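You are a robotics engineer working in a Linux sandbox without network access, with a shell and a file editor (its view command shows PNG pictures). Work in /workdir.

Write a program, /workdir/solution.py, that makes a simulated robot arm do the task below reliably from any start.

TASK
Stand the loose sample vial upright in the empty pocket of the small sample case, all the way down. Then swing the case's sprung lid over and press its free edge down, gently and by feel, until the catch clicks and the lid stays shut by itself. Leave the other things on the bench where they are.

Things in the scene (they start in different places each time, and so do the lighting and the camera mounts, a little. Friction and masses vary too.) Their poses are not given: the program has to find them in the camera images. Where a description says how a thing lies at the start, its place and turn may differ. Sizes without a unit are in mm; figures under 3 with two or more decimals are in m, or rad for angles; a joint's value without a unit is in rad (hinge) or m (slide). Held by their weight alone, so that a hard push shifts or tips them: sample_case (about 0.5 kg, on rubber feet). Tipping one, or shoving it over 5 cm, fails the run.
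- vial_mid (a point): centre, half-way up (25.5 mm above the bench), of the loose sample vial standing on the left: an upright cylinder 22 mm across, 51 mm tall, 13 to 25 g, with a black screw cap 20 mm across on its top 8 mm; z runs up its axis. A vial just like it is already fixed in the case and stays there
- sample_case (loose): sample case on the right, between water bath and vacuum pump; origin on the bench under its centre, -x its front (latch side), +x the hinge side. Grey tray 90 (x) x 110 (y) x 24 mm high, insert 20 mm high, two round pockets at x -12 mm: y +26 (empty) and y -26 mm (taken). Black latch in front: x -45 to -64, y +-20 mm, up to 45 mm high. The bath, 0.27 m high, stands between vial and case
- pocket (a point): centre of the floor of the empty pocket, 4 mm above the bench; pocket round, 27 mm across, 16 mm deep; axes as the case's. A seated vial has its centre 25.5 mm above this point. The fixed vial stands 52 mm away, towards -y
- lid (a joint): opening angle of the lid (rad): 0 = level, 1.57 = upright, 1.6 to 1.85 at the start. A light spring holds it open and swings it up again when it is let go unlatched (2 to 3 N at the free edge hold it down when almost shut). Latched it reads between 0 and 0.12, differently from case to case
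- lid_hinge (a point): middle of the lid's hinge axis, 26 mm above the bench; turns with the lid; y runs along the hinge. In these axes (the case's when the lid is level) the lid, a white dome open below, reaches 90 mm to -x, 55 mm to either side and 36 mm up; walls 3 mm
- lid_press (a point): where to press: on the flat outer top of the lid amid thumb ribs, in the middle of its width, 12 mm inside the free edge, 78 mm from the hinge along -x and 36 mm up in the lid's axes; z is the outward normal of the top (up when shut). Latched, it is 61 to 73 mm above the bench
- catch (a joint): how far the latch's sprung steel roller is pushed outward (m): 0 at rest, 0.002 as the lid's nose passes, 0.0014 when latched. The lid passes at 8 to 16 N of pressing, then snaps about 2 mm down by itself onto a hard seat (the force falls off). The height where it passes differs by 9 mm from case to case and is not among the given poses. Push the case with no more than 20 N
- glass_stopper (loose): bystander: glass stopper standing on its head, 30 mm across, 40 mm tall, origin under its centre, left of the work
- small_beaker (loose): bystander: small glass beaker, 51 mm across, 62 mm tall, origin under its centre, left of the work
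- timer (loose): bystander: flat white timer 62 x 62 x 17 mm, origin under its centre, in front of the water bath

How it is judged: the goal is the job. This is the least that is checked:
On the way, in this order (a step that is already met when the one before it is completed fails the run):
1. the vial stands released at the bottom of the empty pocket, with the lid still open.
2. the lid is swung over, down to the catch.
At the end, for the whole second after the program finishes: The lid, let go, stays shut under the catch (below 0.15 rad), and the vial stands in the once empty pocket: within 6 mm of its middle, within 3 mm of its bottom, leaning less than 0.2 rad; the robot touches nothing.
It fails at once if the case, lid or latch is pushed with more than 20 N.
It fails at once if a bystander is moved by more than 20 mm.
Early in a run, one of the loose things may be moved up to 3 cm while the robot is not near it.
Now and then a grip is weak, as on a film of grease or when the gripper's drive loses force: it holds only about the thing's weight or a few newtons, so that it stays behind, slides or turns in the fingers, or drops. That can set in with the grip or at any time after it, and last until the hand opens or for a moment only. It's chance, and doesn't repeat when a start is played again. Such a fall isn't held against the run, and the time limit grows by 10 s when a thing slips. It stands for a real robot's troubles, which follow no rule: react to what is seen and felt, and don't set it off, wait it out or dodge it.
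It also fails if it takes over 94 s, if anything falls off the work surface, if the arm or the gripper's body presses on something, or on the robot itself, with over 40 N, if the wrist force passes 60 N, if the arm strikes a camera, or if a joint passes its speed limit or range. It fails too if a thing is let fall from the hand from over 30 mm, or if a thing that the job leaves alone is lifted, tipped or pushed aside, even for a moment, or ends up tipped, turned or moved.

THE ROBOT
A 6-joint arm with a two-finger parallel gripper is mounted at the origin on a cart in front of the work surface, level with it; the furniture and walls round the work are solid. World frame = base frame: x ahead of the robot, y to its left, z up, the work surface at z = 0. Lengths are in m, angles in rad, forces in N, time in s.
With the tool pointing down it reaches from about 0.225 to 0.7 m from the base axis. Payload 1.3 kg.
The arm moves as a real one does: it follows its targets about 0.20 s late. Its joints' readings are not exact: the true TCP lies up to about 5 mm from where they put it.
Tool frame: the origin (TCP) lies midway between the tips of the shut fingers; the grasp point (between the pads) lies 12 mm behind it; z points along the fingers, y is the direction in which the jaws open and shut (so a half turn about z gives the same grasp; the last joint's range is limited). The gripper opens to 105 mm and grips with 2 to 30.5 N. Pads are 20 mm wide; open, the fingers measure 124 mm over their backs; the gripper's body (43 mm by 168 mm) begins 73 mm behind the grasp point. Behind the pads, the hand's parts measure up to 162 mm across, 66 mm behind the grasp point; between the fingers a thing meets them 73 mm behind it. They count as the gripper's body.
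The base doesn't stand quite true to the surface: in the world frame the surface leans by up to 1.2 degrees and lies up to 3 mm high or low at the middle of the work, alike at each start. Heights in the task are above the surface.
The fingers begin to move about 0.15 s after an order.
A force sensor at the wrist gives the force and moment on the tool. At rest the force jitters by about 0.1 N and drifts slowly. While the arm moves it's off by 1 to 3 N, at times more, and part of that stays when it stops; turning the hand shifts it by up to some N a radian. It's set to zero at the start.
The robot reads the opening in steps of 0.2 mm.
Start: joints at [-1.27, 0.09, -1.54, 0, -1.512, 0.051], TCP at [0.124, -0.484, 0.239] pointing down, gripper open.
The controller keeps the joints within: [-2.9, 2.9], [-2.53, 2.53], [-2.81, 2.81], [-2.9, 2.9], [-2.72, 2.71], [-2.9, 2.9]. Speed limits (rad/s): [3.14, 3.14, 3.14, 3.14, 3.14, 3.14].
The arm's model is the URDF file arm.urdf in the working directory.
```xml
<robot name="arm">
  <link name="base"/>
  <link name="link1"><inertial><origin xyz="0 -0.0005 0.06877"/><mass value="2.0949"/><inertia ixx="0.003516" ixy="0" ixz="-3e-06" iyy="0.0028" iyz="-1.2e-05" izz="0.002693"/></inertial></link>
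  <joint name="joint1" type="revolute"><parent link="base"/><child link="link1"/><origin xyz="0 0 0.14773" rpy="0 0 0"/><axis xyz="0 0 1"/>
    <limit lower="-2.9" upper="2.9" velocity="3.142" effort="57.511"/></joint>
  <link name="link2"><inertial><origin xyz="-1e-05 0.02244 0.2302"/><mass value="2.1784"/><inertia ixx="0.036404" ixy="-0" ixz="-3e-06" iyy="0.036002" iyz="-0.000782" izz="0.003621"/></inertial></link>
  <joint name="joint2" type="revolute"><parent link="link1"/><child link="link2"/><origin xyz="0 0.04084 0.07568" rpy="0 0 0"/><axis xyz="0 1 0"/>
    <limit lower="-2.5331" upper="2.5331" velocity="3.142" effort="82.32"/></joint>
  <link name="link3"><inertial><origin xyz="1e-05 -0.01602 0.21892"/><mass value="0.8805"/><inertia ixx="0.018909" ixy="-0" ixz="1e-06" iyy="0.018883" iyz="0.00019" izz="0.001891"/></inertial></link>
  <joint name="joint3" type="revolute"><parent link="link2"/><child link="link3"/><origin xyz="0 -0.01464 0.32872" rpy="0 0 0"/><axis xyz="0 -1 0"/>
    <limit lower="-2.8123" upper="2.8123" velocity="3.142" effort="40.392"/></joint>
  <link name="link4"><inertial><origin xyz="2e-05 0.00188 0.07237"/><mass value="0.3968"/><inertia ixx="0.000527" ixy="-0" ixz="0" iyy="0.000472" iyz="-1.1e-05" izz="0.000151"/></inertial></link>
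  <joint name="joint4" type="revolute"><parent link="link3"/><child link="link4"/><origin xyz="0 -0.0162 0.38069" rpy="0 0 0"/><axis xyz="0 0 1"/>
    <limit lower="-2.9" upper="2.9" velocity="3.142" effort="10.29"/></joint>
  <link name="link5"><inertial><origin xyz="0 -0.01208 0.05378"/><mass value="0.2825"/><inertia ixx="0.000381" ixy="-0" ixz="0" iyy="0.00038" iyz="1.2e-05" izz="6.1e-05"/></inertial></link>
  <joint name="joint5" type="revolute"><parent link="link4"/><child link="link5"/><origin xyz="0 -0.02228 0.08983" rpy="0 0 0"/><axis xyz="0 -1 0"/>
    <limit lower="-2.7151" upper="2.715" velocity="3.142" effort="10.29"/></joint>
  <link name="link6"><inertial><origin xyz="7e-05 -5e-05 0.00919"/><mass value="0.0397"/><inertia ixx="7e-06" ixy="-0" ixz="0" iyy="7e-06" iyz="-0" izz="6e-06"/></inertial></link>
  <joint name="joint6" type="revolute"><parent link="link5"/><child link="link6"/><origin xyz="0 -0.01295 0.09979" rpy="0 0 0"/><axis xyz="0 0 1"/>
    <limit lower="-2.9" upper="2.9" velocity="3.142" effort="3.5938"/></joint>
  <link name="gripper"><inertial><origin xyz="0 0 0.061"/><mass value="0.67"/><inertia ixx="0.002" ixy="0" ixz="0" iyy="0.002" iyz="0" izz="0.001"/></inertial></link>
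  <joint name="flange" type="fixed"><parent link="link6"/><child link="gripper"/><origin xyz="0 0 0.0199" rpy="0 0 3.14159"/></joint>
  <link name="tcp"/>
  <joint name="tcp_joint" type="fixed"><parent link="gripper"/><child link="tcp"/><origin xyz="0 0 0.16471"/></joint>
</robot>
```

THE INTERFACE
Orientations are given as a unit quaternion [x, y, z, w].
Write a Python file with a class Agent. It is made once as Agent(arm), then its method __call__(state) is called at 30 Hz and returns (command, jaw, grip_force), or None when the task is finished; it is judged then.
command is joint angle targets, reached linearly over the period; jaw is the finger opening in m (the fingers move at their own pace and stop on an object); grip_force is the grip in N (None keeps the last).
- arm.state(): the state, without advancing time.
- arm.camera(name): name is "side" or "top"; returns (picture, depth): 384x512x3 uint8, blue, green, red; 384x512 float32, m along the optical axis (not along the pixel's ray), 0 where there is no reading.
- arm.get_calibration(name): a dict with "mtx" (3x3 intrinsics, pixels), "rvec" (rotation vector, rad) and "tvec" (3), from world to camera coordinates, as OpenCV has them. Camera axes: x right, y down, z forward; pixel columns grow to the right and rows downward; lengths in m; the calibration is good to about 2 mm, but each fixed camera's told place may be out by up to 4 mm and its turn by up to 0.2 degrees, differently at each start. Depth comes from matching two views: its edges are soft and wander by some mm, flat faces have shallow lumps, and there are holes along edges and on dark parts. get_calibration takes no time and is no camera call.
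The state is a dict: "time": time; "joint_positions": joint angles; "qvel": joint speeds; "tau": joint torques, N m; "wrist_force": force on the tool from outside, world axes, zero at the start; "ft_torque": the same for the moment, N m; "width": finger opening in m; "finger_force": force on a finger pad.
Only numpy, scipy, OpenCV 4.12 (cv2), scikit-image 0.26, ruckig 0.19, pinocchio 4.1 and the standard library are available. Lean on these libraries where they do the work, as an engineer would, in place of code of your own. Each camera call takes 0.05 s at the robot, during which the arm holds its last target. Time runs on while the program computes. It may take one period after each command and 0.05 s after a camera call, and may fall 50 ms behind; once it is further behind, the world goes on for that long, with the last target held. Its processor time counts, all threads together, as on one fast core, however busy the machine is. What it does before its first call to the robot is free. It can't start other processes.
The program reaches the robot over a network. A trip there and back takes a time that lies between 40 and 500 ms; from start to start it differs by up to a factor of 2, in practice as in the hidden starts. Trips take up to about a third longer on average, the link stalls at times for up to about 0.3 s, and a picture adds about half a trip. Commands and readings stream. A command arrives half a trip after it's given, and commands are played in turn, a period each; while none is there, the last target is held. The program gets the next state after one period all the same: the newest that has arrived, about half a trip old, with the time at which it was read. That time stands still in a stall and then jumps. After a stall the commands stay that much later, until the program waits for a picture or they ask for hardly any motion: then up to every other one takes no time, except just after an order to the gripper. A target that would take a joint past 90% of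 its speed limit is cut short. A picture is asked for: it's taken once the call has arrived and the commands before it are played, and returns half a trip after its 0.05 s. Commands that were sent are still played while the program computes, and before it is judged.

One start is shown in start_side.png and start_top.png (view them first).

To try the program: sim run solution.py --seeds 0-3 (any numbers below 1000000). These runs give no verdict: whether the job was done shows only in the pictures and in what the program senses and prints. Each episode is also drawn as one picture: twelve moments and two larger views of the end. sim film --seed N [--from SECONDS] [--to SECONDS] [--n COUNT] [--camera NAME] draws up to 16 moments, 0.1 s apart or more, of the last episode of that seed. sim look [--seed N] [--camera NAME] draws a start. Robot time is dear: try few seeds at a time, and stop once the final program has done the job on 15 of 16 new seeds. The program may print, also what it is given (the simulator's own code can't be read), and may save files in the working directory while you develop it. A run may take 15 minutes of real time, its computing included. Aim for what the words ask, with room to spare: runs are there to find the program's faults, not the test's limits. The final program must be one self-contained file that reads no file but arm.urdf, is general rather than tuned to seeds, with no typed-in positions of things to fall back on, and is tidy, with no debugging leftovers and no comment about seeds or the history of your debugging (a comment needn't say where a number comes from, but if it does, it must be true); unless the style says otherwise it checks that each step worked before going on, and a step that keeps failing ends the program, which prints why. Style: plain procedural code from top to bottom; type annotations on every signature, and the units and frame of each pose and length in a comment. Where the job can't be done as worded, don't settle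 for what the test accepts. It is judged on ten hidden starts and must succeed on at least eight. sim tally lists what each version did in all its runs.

View /workdir/start_side.png

View /workdir/start_top.png

```bash
cd /workdir; ls -la; sim --help; sim run --help; sim look --help; sim film --help; nproc; python3 -V
```

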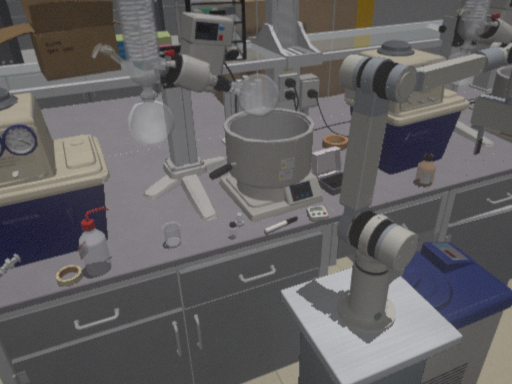

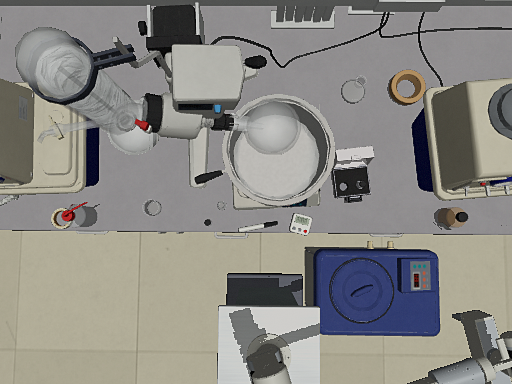

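```text
total 584
drwxr-xr-x  3 agent agent   4096 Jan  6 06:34 .
drwxr-xr-x 23 root  root    4096 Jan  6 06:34 ..
-rw-r--r--  1 agent agent   3019 Jan  1  1970 arm.urdf
drwxr-xr-x  2 agent agent   4096 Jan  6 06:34 pics
-rw-r--r--  1 agent agent 305958 Jan  1  1970 start_side.png
-rw-r--r--  1 agent agent 273279 Jan  1  1970 start_top.png
usage: sim [-h] {run,look,film,tally} ...

positional arguments:
  {run,look,film,tally}

options:
  -h, --help            show this help message and exit
usage: sim run [-h] [--seeds SEEDS] [--film] program

positional arguments:
  program

options:
  -h, --help     show this help message and exit
  --seeds SEEDS
  --film
usage: sim look [-h] [--seed SEED] [--camera CAMERA]

options:
  -h, --help       show this help message and exit
  --seed SEED
  --camera CAMERA
usage: sim film [-h] [--seed SEED] [--from START] [--to STOP] [--n N]
                [--camera CAMERA]

options:
  -h, --help       show this help message and exit
  --seed SEED
  --from START
  --to STOP
  --n N
  --camera CAMERA
4
Python 3.13.15
```

```bash
cd /workdir; mkdir -p dev data; cat > dev/grab.py <<'E'
import numpy as np, pickle, time, os, glob
class Agent:
    def __init__(s, arm):
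        s.arm=arm
        d={}
        for n in ('side','top'):
            d[n+'_cal']=arm.get_calibration(n)
            d[n]=[]
        for k in range(4):
            for n in ('side','top'):
                d[n].append(arm.camera(n)); print(n, arm.state()['time'])
        d['state']=arm.state()
        print(d['state'], d['side_cal'], d['top_cal'])
        k=len(glob.glob('/workdir/data/g*.pkl'))
        pickle.dump(d,open(f'/workdir/data/g{k}.pkl','wb'))
    def __call__(s, st): return None
E
sim run dev/grab.py --seeds 0; ls data pics; sim tally
```

```text
seed 0: ran (2.94 s)
  peaks (forces smoothed over 0.04 s; joint_speed as a share of its limit): {'wrist_N': 0.02, 'joint_speed': 0.0}
  printed:
    side 0.15
    top 0.3833
    side 0.6
    top 0.7917
    side 0.9917
    top 1.1833
    side 1.3833
    top 1.5917
    {'time': 1.5917, 'joint_positions': array([-1.26952214e+00,  9.09569780e-02, -1.54192381e+00,  1.08556625e-04,
           -1.51152997e+00,  5.04868582e-02]), 'qvel': array([-4.18256449e-04, -3.42887729e-04,  3.39115274e-05,  1.19861404e-04,
            2.04933367e-05, -4.34691822e-04]), 'tau': array([ 9.33613390e-02, -9.18966298e+00,  8.27851918e+00, -3.28778860e-01,
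            7.76499192e-03,  8.63576169e-03]), 'wrist_force': array([ 0.02748193, -0.07599743,  0.04439813]), 'ft_torque': array([ 0.01885785, -0.00193128, -0.01541799]), 'finger_force': 0.0, 'width': 0.105043} {'mtx': array([[424.09018903,   0.        , 257.58536308],
           [  0.        , 424.09018903, 181.1271251 ],
           [  0.        ,   0.        ,   1.        ]]), 'rvec': array([ 1.27512755, -1.93337938,  1.10670236]), 'tvec': array([0.23482177, 0.30644222, 1.04585767])} {'mtx': array([[444.11372211,   0.        , 248.52937455],
           [  0.        , 444.11372211, 184.4381818 ],
           [  0.        ,   0.        ,   1.        ]]), 'rvec': array([ 2.18052219, -2.17183429,  0.09129242]), 'tvec': array([0.06154118, 0.55034509, 1.35294486])}
1 run
data:
g0.pkl

pics:
version 1, dev/grab.py: 1 runs, on seeds 0; peak wrist force 0 N, highest fall 0 mm, largest shift of a thing to be left alone 0 mm
The program as it stands hasn't run.
```

```bash
cd /workdir; sim run dev/grab.py --seeds 1-5 | grep -v '^    [st]' | cut -c1-200 | grep -v "^     "; ls data pics; sim look --seed 1; cat > dev/v.py <<'E'
import pickle, numpy as np, cv2
rows=[]
for k in range(6):
    d=pickle.load(open(f'data/g{k}.pkl','rb'))
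    for n in ('side','top'):
        c=d[n+'_cal']; R=cv2.Rodrigues(c['rvec'])[0]; print(k,n,-R.T@c['tvec'], c['mtx'][0])
    im,dep=d['top'][0]
    if k==0:
        cv2.imwrite('dev/top.png',cv2.resize(im[110:260,130:400],None,fx=5,fy=5,interpolation=cv2.INTER_CUBIC))
        cv2.imwrite('dev/side.png',cv2.resize(d['side'][0][0][90:260,140:400],None,fx=5,fy=5,interpolation=cv2.INTER_CUBIC))
    rows.append(cv2.resize(im[120:250,130:400],None,fx=3,fy=3,interpolation=cv2.INTER_CUBIC))
cv2.imwrite('dev/all.png',np.vstack([np.hstack(rows[i:i+2]) for i in (0,2,4)]))
E
python3 dev/v.py
```

View /workdir/dev/top.png

View /workdir/dev/side.png

View /workdir/dev/all.png

```text
seed 1: ran (3.33 s)
  peaks (forces smoothed over 0.04 s; joint_speed as a share of its limit): {'wrist_N': 0.02, 'joint_speed': 0.0}
  printed:
    {'time': 1.9583, 'joint_positions': array([-1.26949938e+00,  9.09499272e-02, -1.54190548e+00,  1.19356324e-04,
seed 2: ran (2.94 s)
  peaks (forces smoothed over 0.04 s; joint_speed as a share of its limit): {'wrist_N': 0.02, 'joint_speed': 0.0}
  printed:
    {'time': 1.5917, 'joint_positions': array([-1.26949142e+00,  9.09498795e-02, -1.54190440e+00,  1.33698193e-04,
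seed 3: ran (2.67 s)
  peaks (forces smoothed over 0.04 s; joint_speed as a share of its limit): {'wrist_N': 0.02, 'joint_speed': 0.0}
  printed:
    {'time': 1.325, 'joint_positions': array([-1.26949286e+00,  9.09542249e-02, -1.54191938e+00,  1.27118368e-04,
seed 4: ran (3.16 s)
  peaks (forces smoothed over 0.04 s; joint_speed as a share of its limit): {'wrist_N': 0.02, 'joint_speed': 0.0}
  printed:
    {'time': 1.8, 'joint_positions': array([-1.26953089e+00,  9.09465965e-02, -1.54191240e+00,  9.83794432e-05,
seed 5: ran (2.75 s)
  peaks (forces smoothed over 0.04 s; joint_speed as a share of its limit): {'wrist_N': 0.02, 'joint_speed': 0.0}
  printed:
    {'time': 1.4083, 'joint_positions': array([-1.26951731e+00,  9.09382174e-02, -1.54191396e+00,  1.18460151e-04,
5 run
data:
g0.pkl
g1.pkl
g2.pkl
g3.pkl
g4.pkl
g5.pkl

pics:
picture: /workdir/pics/look_1.png
0 side [-0.61067738  0.4963558   0.78966475] [424.09018903   0.         257.58536308]
0 top [0.43152724 0.06022376 1.39545124] [444.11372211   0.         248.52937455]
1 side [-0.61084223  0.49186353  0.80369249] [424.09018903   0.         257.58536308]
1 top [0.43401795 0.04158186 1.41442307] [444.11372211   0.         248.52937455]
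2 side [-0.58840435  0.49519895  0.807077  ] [424.09018903   0.         257.58536308]
2 top [0.41859477 0.04211307 1.41928079] [444.11372211   0.         248.52937455]
3 side [-0.59286336  0.50146204  0.81242576] [424.09018903   0.         257.58536308]
3 top [0.43374013 0.04879016 1.39248075] [444.11372211   0.         248.52937455]
4 side [-0.60374655  0.50341868  0.81307693] [424.09018903   0.         257.58536308]
4 top [0.43548809 0.04729763 1.38992433] [444.11372211   0.         248.52937455]
5 side [-0.58099995  0.49152662  0.79700515] [424.09018903   0.         257.58536308]
5 top [0.40965096 0.04772385 1.41967416] [444.11372211   0.         248.52937455]
```

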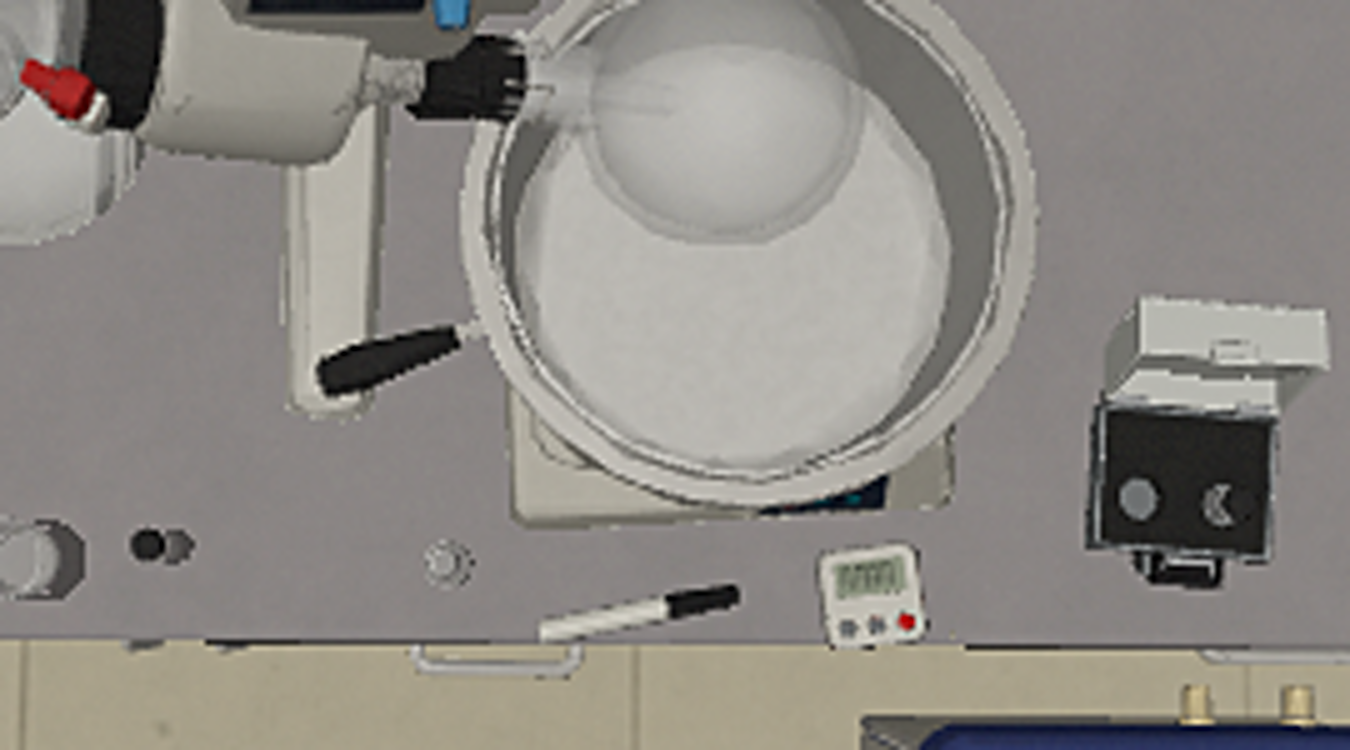

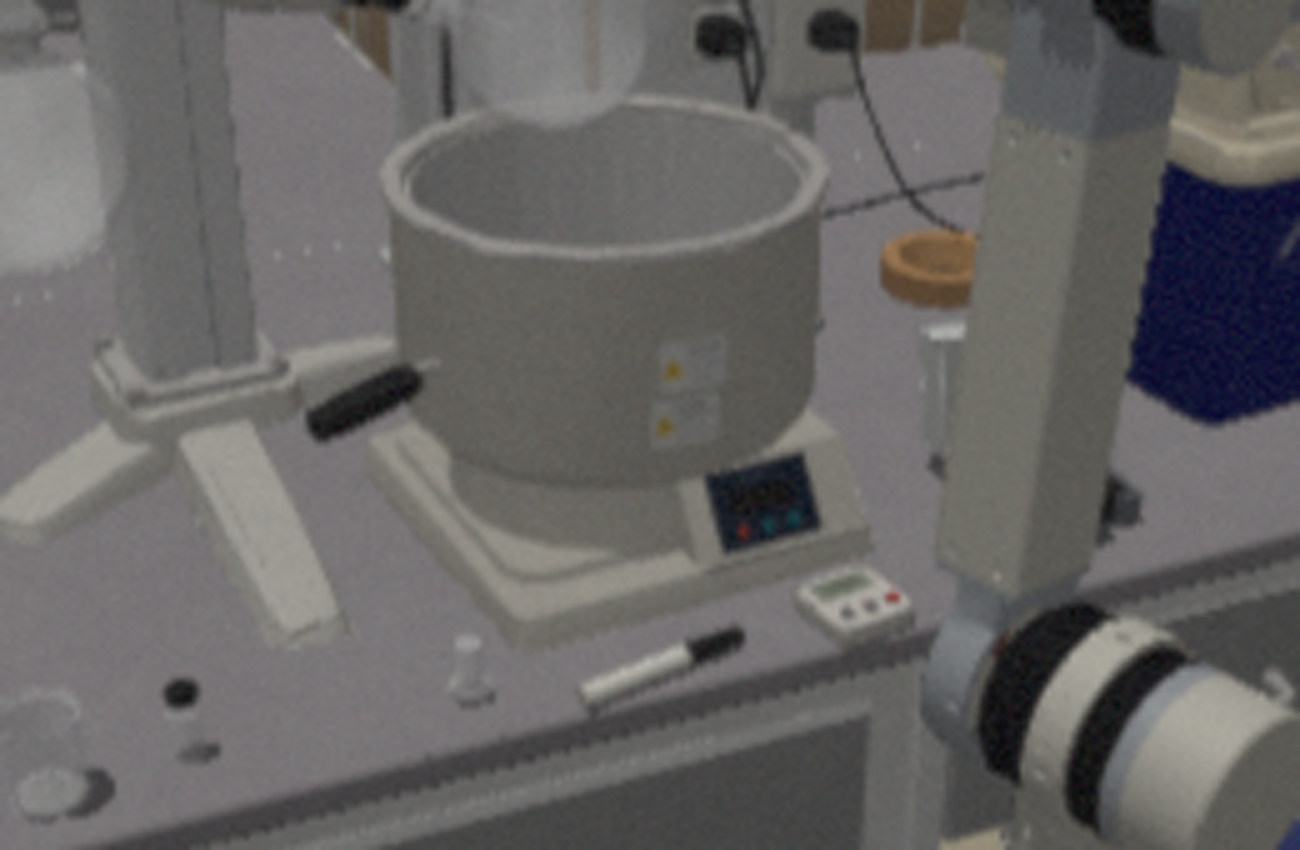

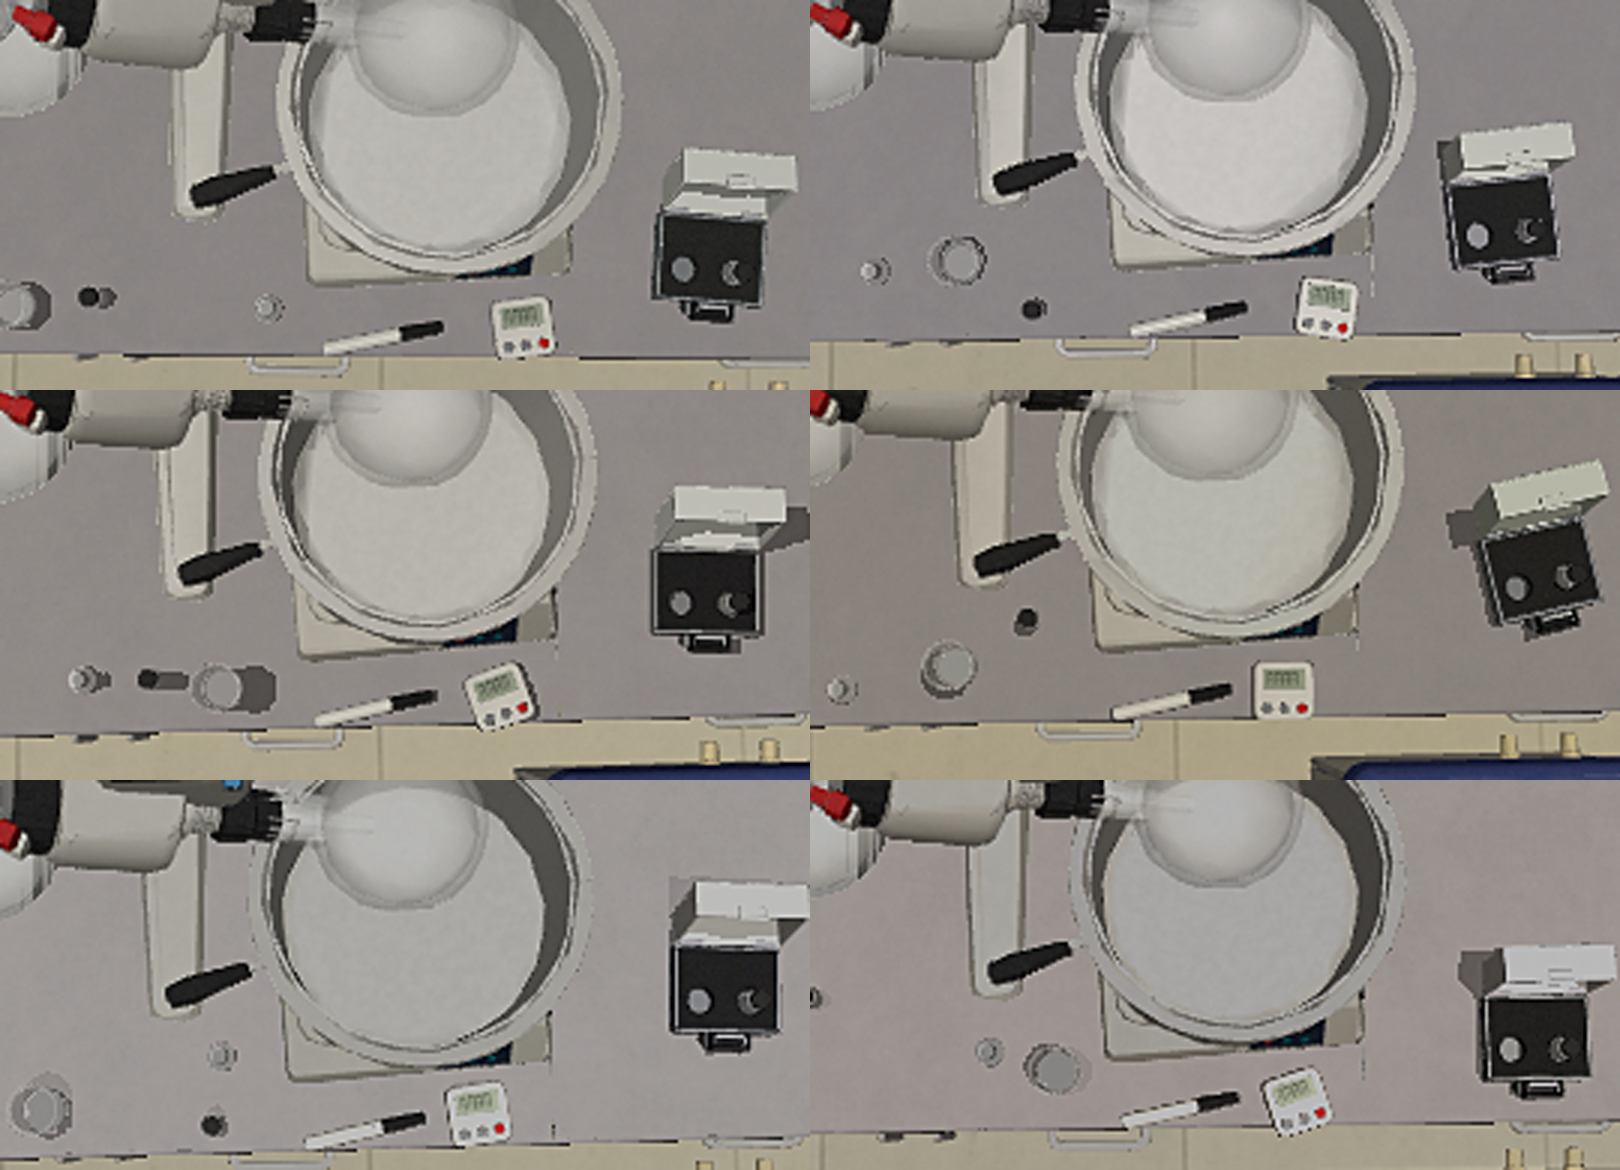

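```bash
cd /workdir; python3 -c "import matplotlib; print(matplotlib.__version__)"; cat > dev/v2.py <<'E'
import pickle, numpy as np, cv2
def cloud(dep,c):
    R=cv2.Rodrigues(c['rvec'])[0];K=c['mtx']
    v,u=np.mgrid[:384,:512]
    P=np.stack([(u-K[0,2])/K[0,0]*dep,(v-K[1,2])/K[1,1]*dep,dep],-1)
    return (P-c['tvec'])@R
def ortho(im,c,z,x0=.25,x1=.8,y0=-.65,y1=.55,res=.001):
    X,Y=np.meshgrid(np.arange(x1,x0,-res),np.arange(y1,y0,-res),indexing='ij')
    p=cv2.projectPoints(np.stack([X,Y,X*0+z],-1).reshape(-1,3),c['rvec'],c['tvec'],c['mtx'],None)[0].reshape(*X.shape,2).astype('f4')
    return cv2.remap(im,p[...,0],p[...,1],cv2.INTER_CUBIC)
if __name__=='__main__':
  rows=[]
  for k in range(6):
    d=pickle.load(open(f'data/g{k}.pkl','rb'))
    c=d['top_cal']; im,dep=d['top'][0]
    P=cloud(dep,c)
    ds=np.array([x[1] for x in d['top']]); ok=(ds>0).all(0); print('temporal sd',np.median(ds.std(0)[ok]))
    m=(dep>0)&(abs(P[...,2])<.025)&(P[...,0]>.3)&(P[...,0]<.8)&(abs(P[...,1])<.5)
    Q=P[m]
    for i in range(8):
        A=np.c_[Q[:,0]-.45,Q[:,1],np.ones(len(Q))]
        if i==0: w=np.ones(len(Q),bool)
        co=np.linalg.lstsq(A[w],Q[w,2],rcond=None)[0]; r=Q[:,2]-A@co; w=abs(r)<max(.003,.01-.002*i)
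    print(k,co,r[w].std(),w.mean())
    h=cv2.applyColorMap(np.clip((P[...,2]+.02)/.17*255,0,255).astype('u1'),cv2.COLORMAP_TURBO); h[dep==0]=0
    rows.append(cv2.resize(h[120:250,130:420],None,fx=3,fy=3,interpolation=cv2.INTER_NEAREST))
    if k==0:
        out=[]
        for zz in (0,):
            o=ortho(np.mean([x[0] for x in d['top']],0).astype('u1'),c,0)
        hm=np.zeros((650,1300),'f4')-.02
        for n in ('top','side'):
          for im,dep in d[n]:
            P=cloud(dep,d[n+'_cal'])[dep>0]; i=((.85-P[:,0])/.004).astype(int); j=((.6-P[:,1])/.004).astype(int); g=(i>=0)&(i<200)&(j>=0)&(j<325)
            if n=='top' and 'H' not in globals(): H=np.zeros((200,325))-.02
            np.maximum.at(H,(i[g],j[g]),P[g,2])
        hh=cv2.resize(cv2.applyColorMap(np.clip((H+.02)/.7*255,0,255).astype('u1'),cv2.COLORMAP_TURBO),None,fx=4,fy=4,interpolation=0)
        for x in np.arange(.1,.85,.1): cv2.line(hh,(0,int((.85-x)*1000)),(1300,int((.85-x)*1000)),(255,255,255)); cv2.putText(hh,f'{x:.1f}',(0,int((.85-x)*1000)),0,.5,(255,255,255))
        for y in np.arange(-.6,.6,.1): cv2.line(hh,(int((.6-y)*1000),0),(int((.6-y)*1000),800),(255,255,255)); cv2.putText(hh,f'{y:.1f}',(int((.6-y)*1000),20),0,.5,(255,255,255))
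        cv2.imwrite('dev/hm.png',hh)
  cv2.imwrite('dev/all.png',np.vstack([np.hstack(rows[i:i+2]) for i in (0,2,4)]))
E
python3 dev/v2.py
```

View /workdir/dev/all.png

View /workdir/dev/hm.png

View /workdir/pics/look_1.png

```text
temporal sd 0.003121202
0 [-0.01160398  0.00442604  0.0010567 ] 0.0016569887380941787 0.46679590640638385
temporal sd 0.0031567176
1 [-0.01059382  0.00151026  0.00738231] 0.001664015644522733 0.47430907926498844
temporal sd 0.0031753131
2 [-0.01405813  0.00590294  0.00642489] 0.001667373793406813 0.475104136394459
temporal sd 0.0031023375
3 [-0.01566091  0.0051139   0.0002736 ] 0.0016767065649640252 0.45352993744414655
temporal sd 0.0030109943
4 [-0.01562904  0.00338714  0.00387344] 0.00166849304586484 0.46770800698205256
temporal sd 0.0032141006
5 [-0.01388994  0.00342423 -0.01021193] 0.0016711495032890218 0.4330151189878043
Traceback (most recent call last):
  File "<string>", line 1, in <module>
    import matplotlib; print(matplotlib.__version__)
    ^^^^^^^^^^^^^^^^^
ModuleNotFoundError: No module named 'matplotlib'
```

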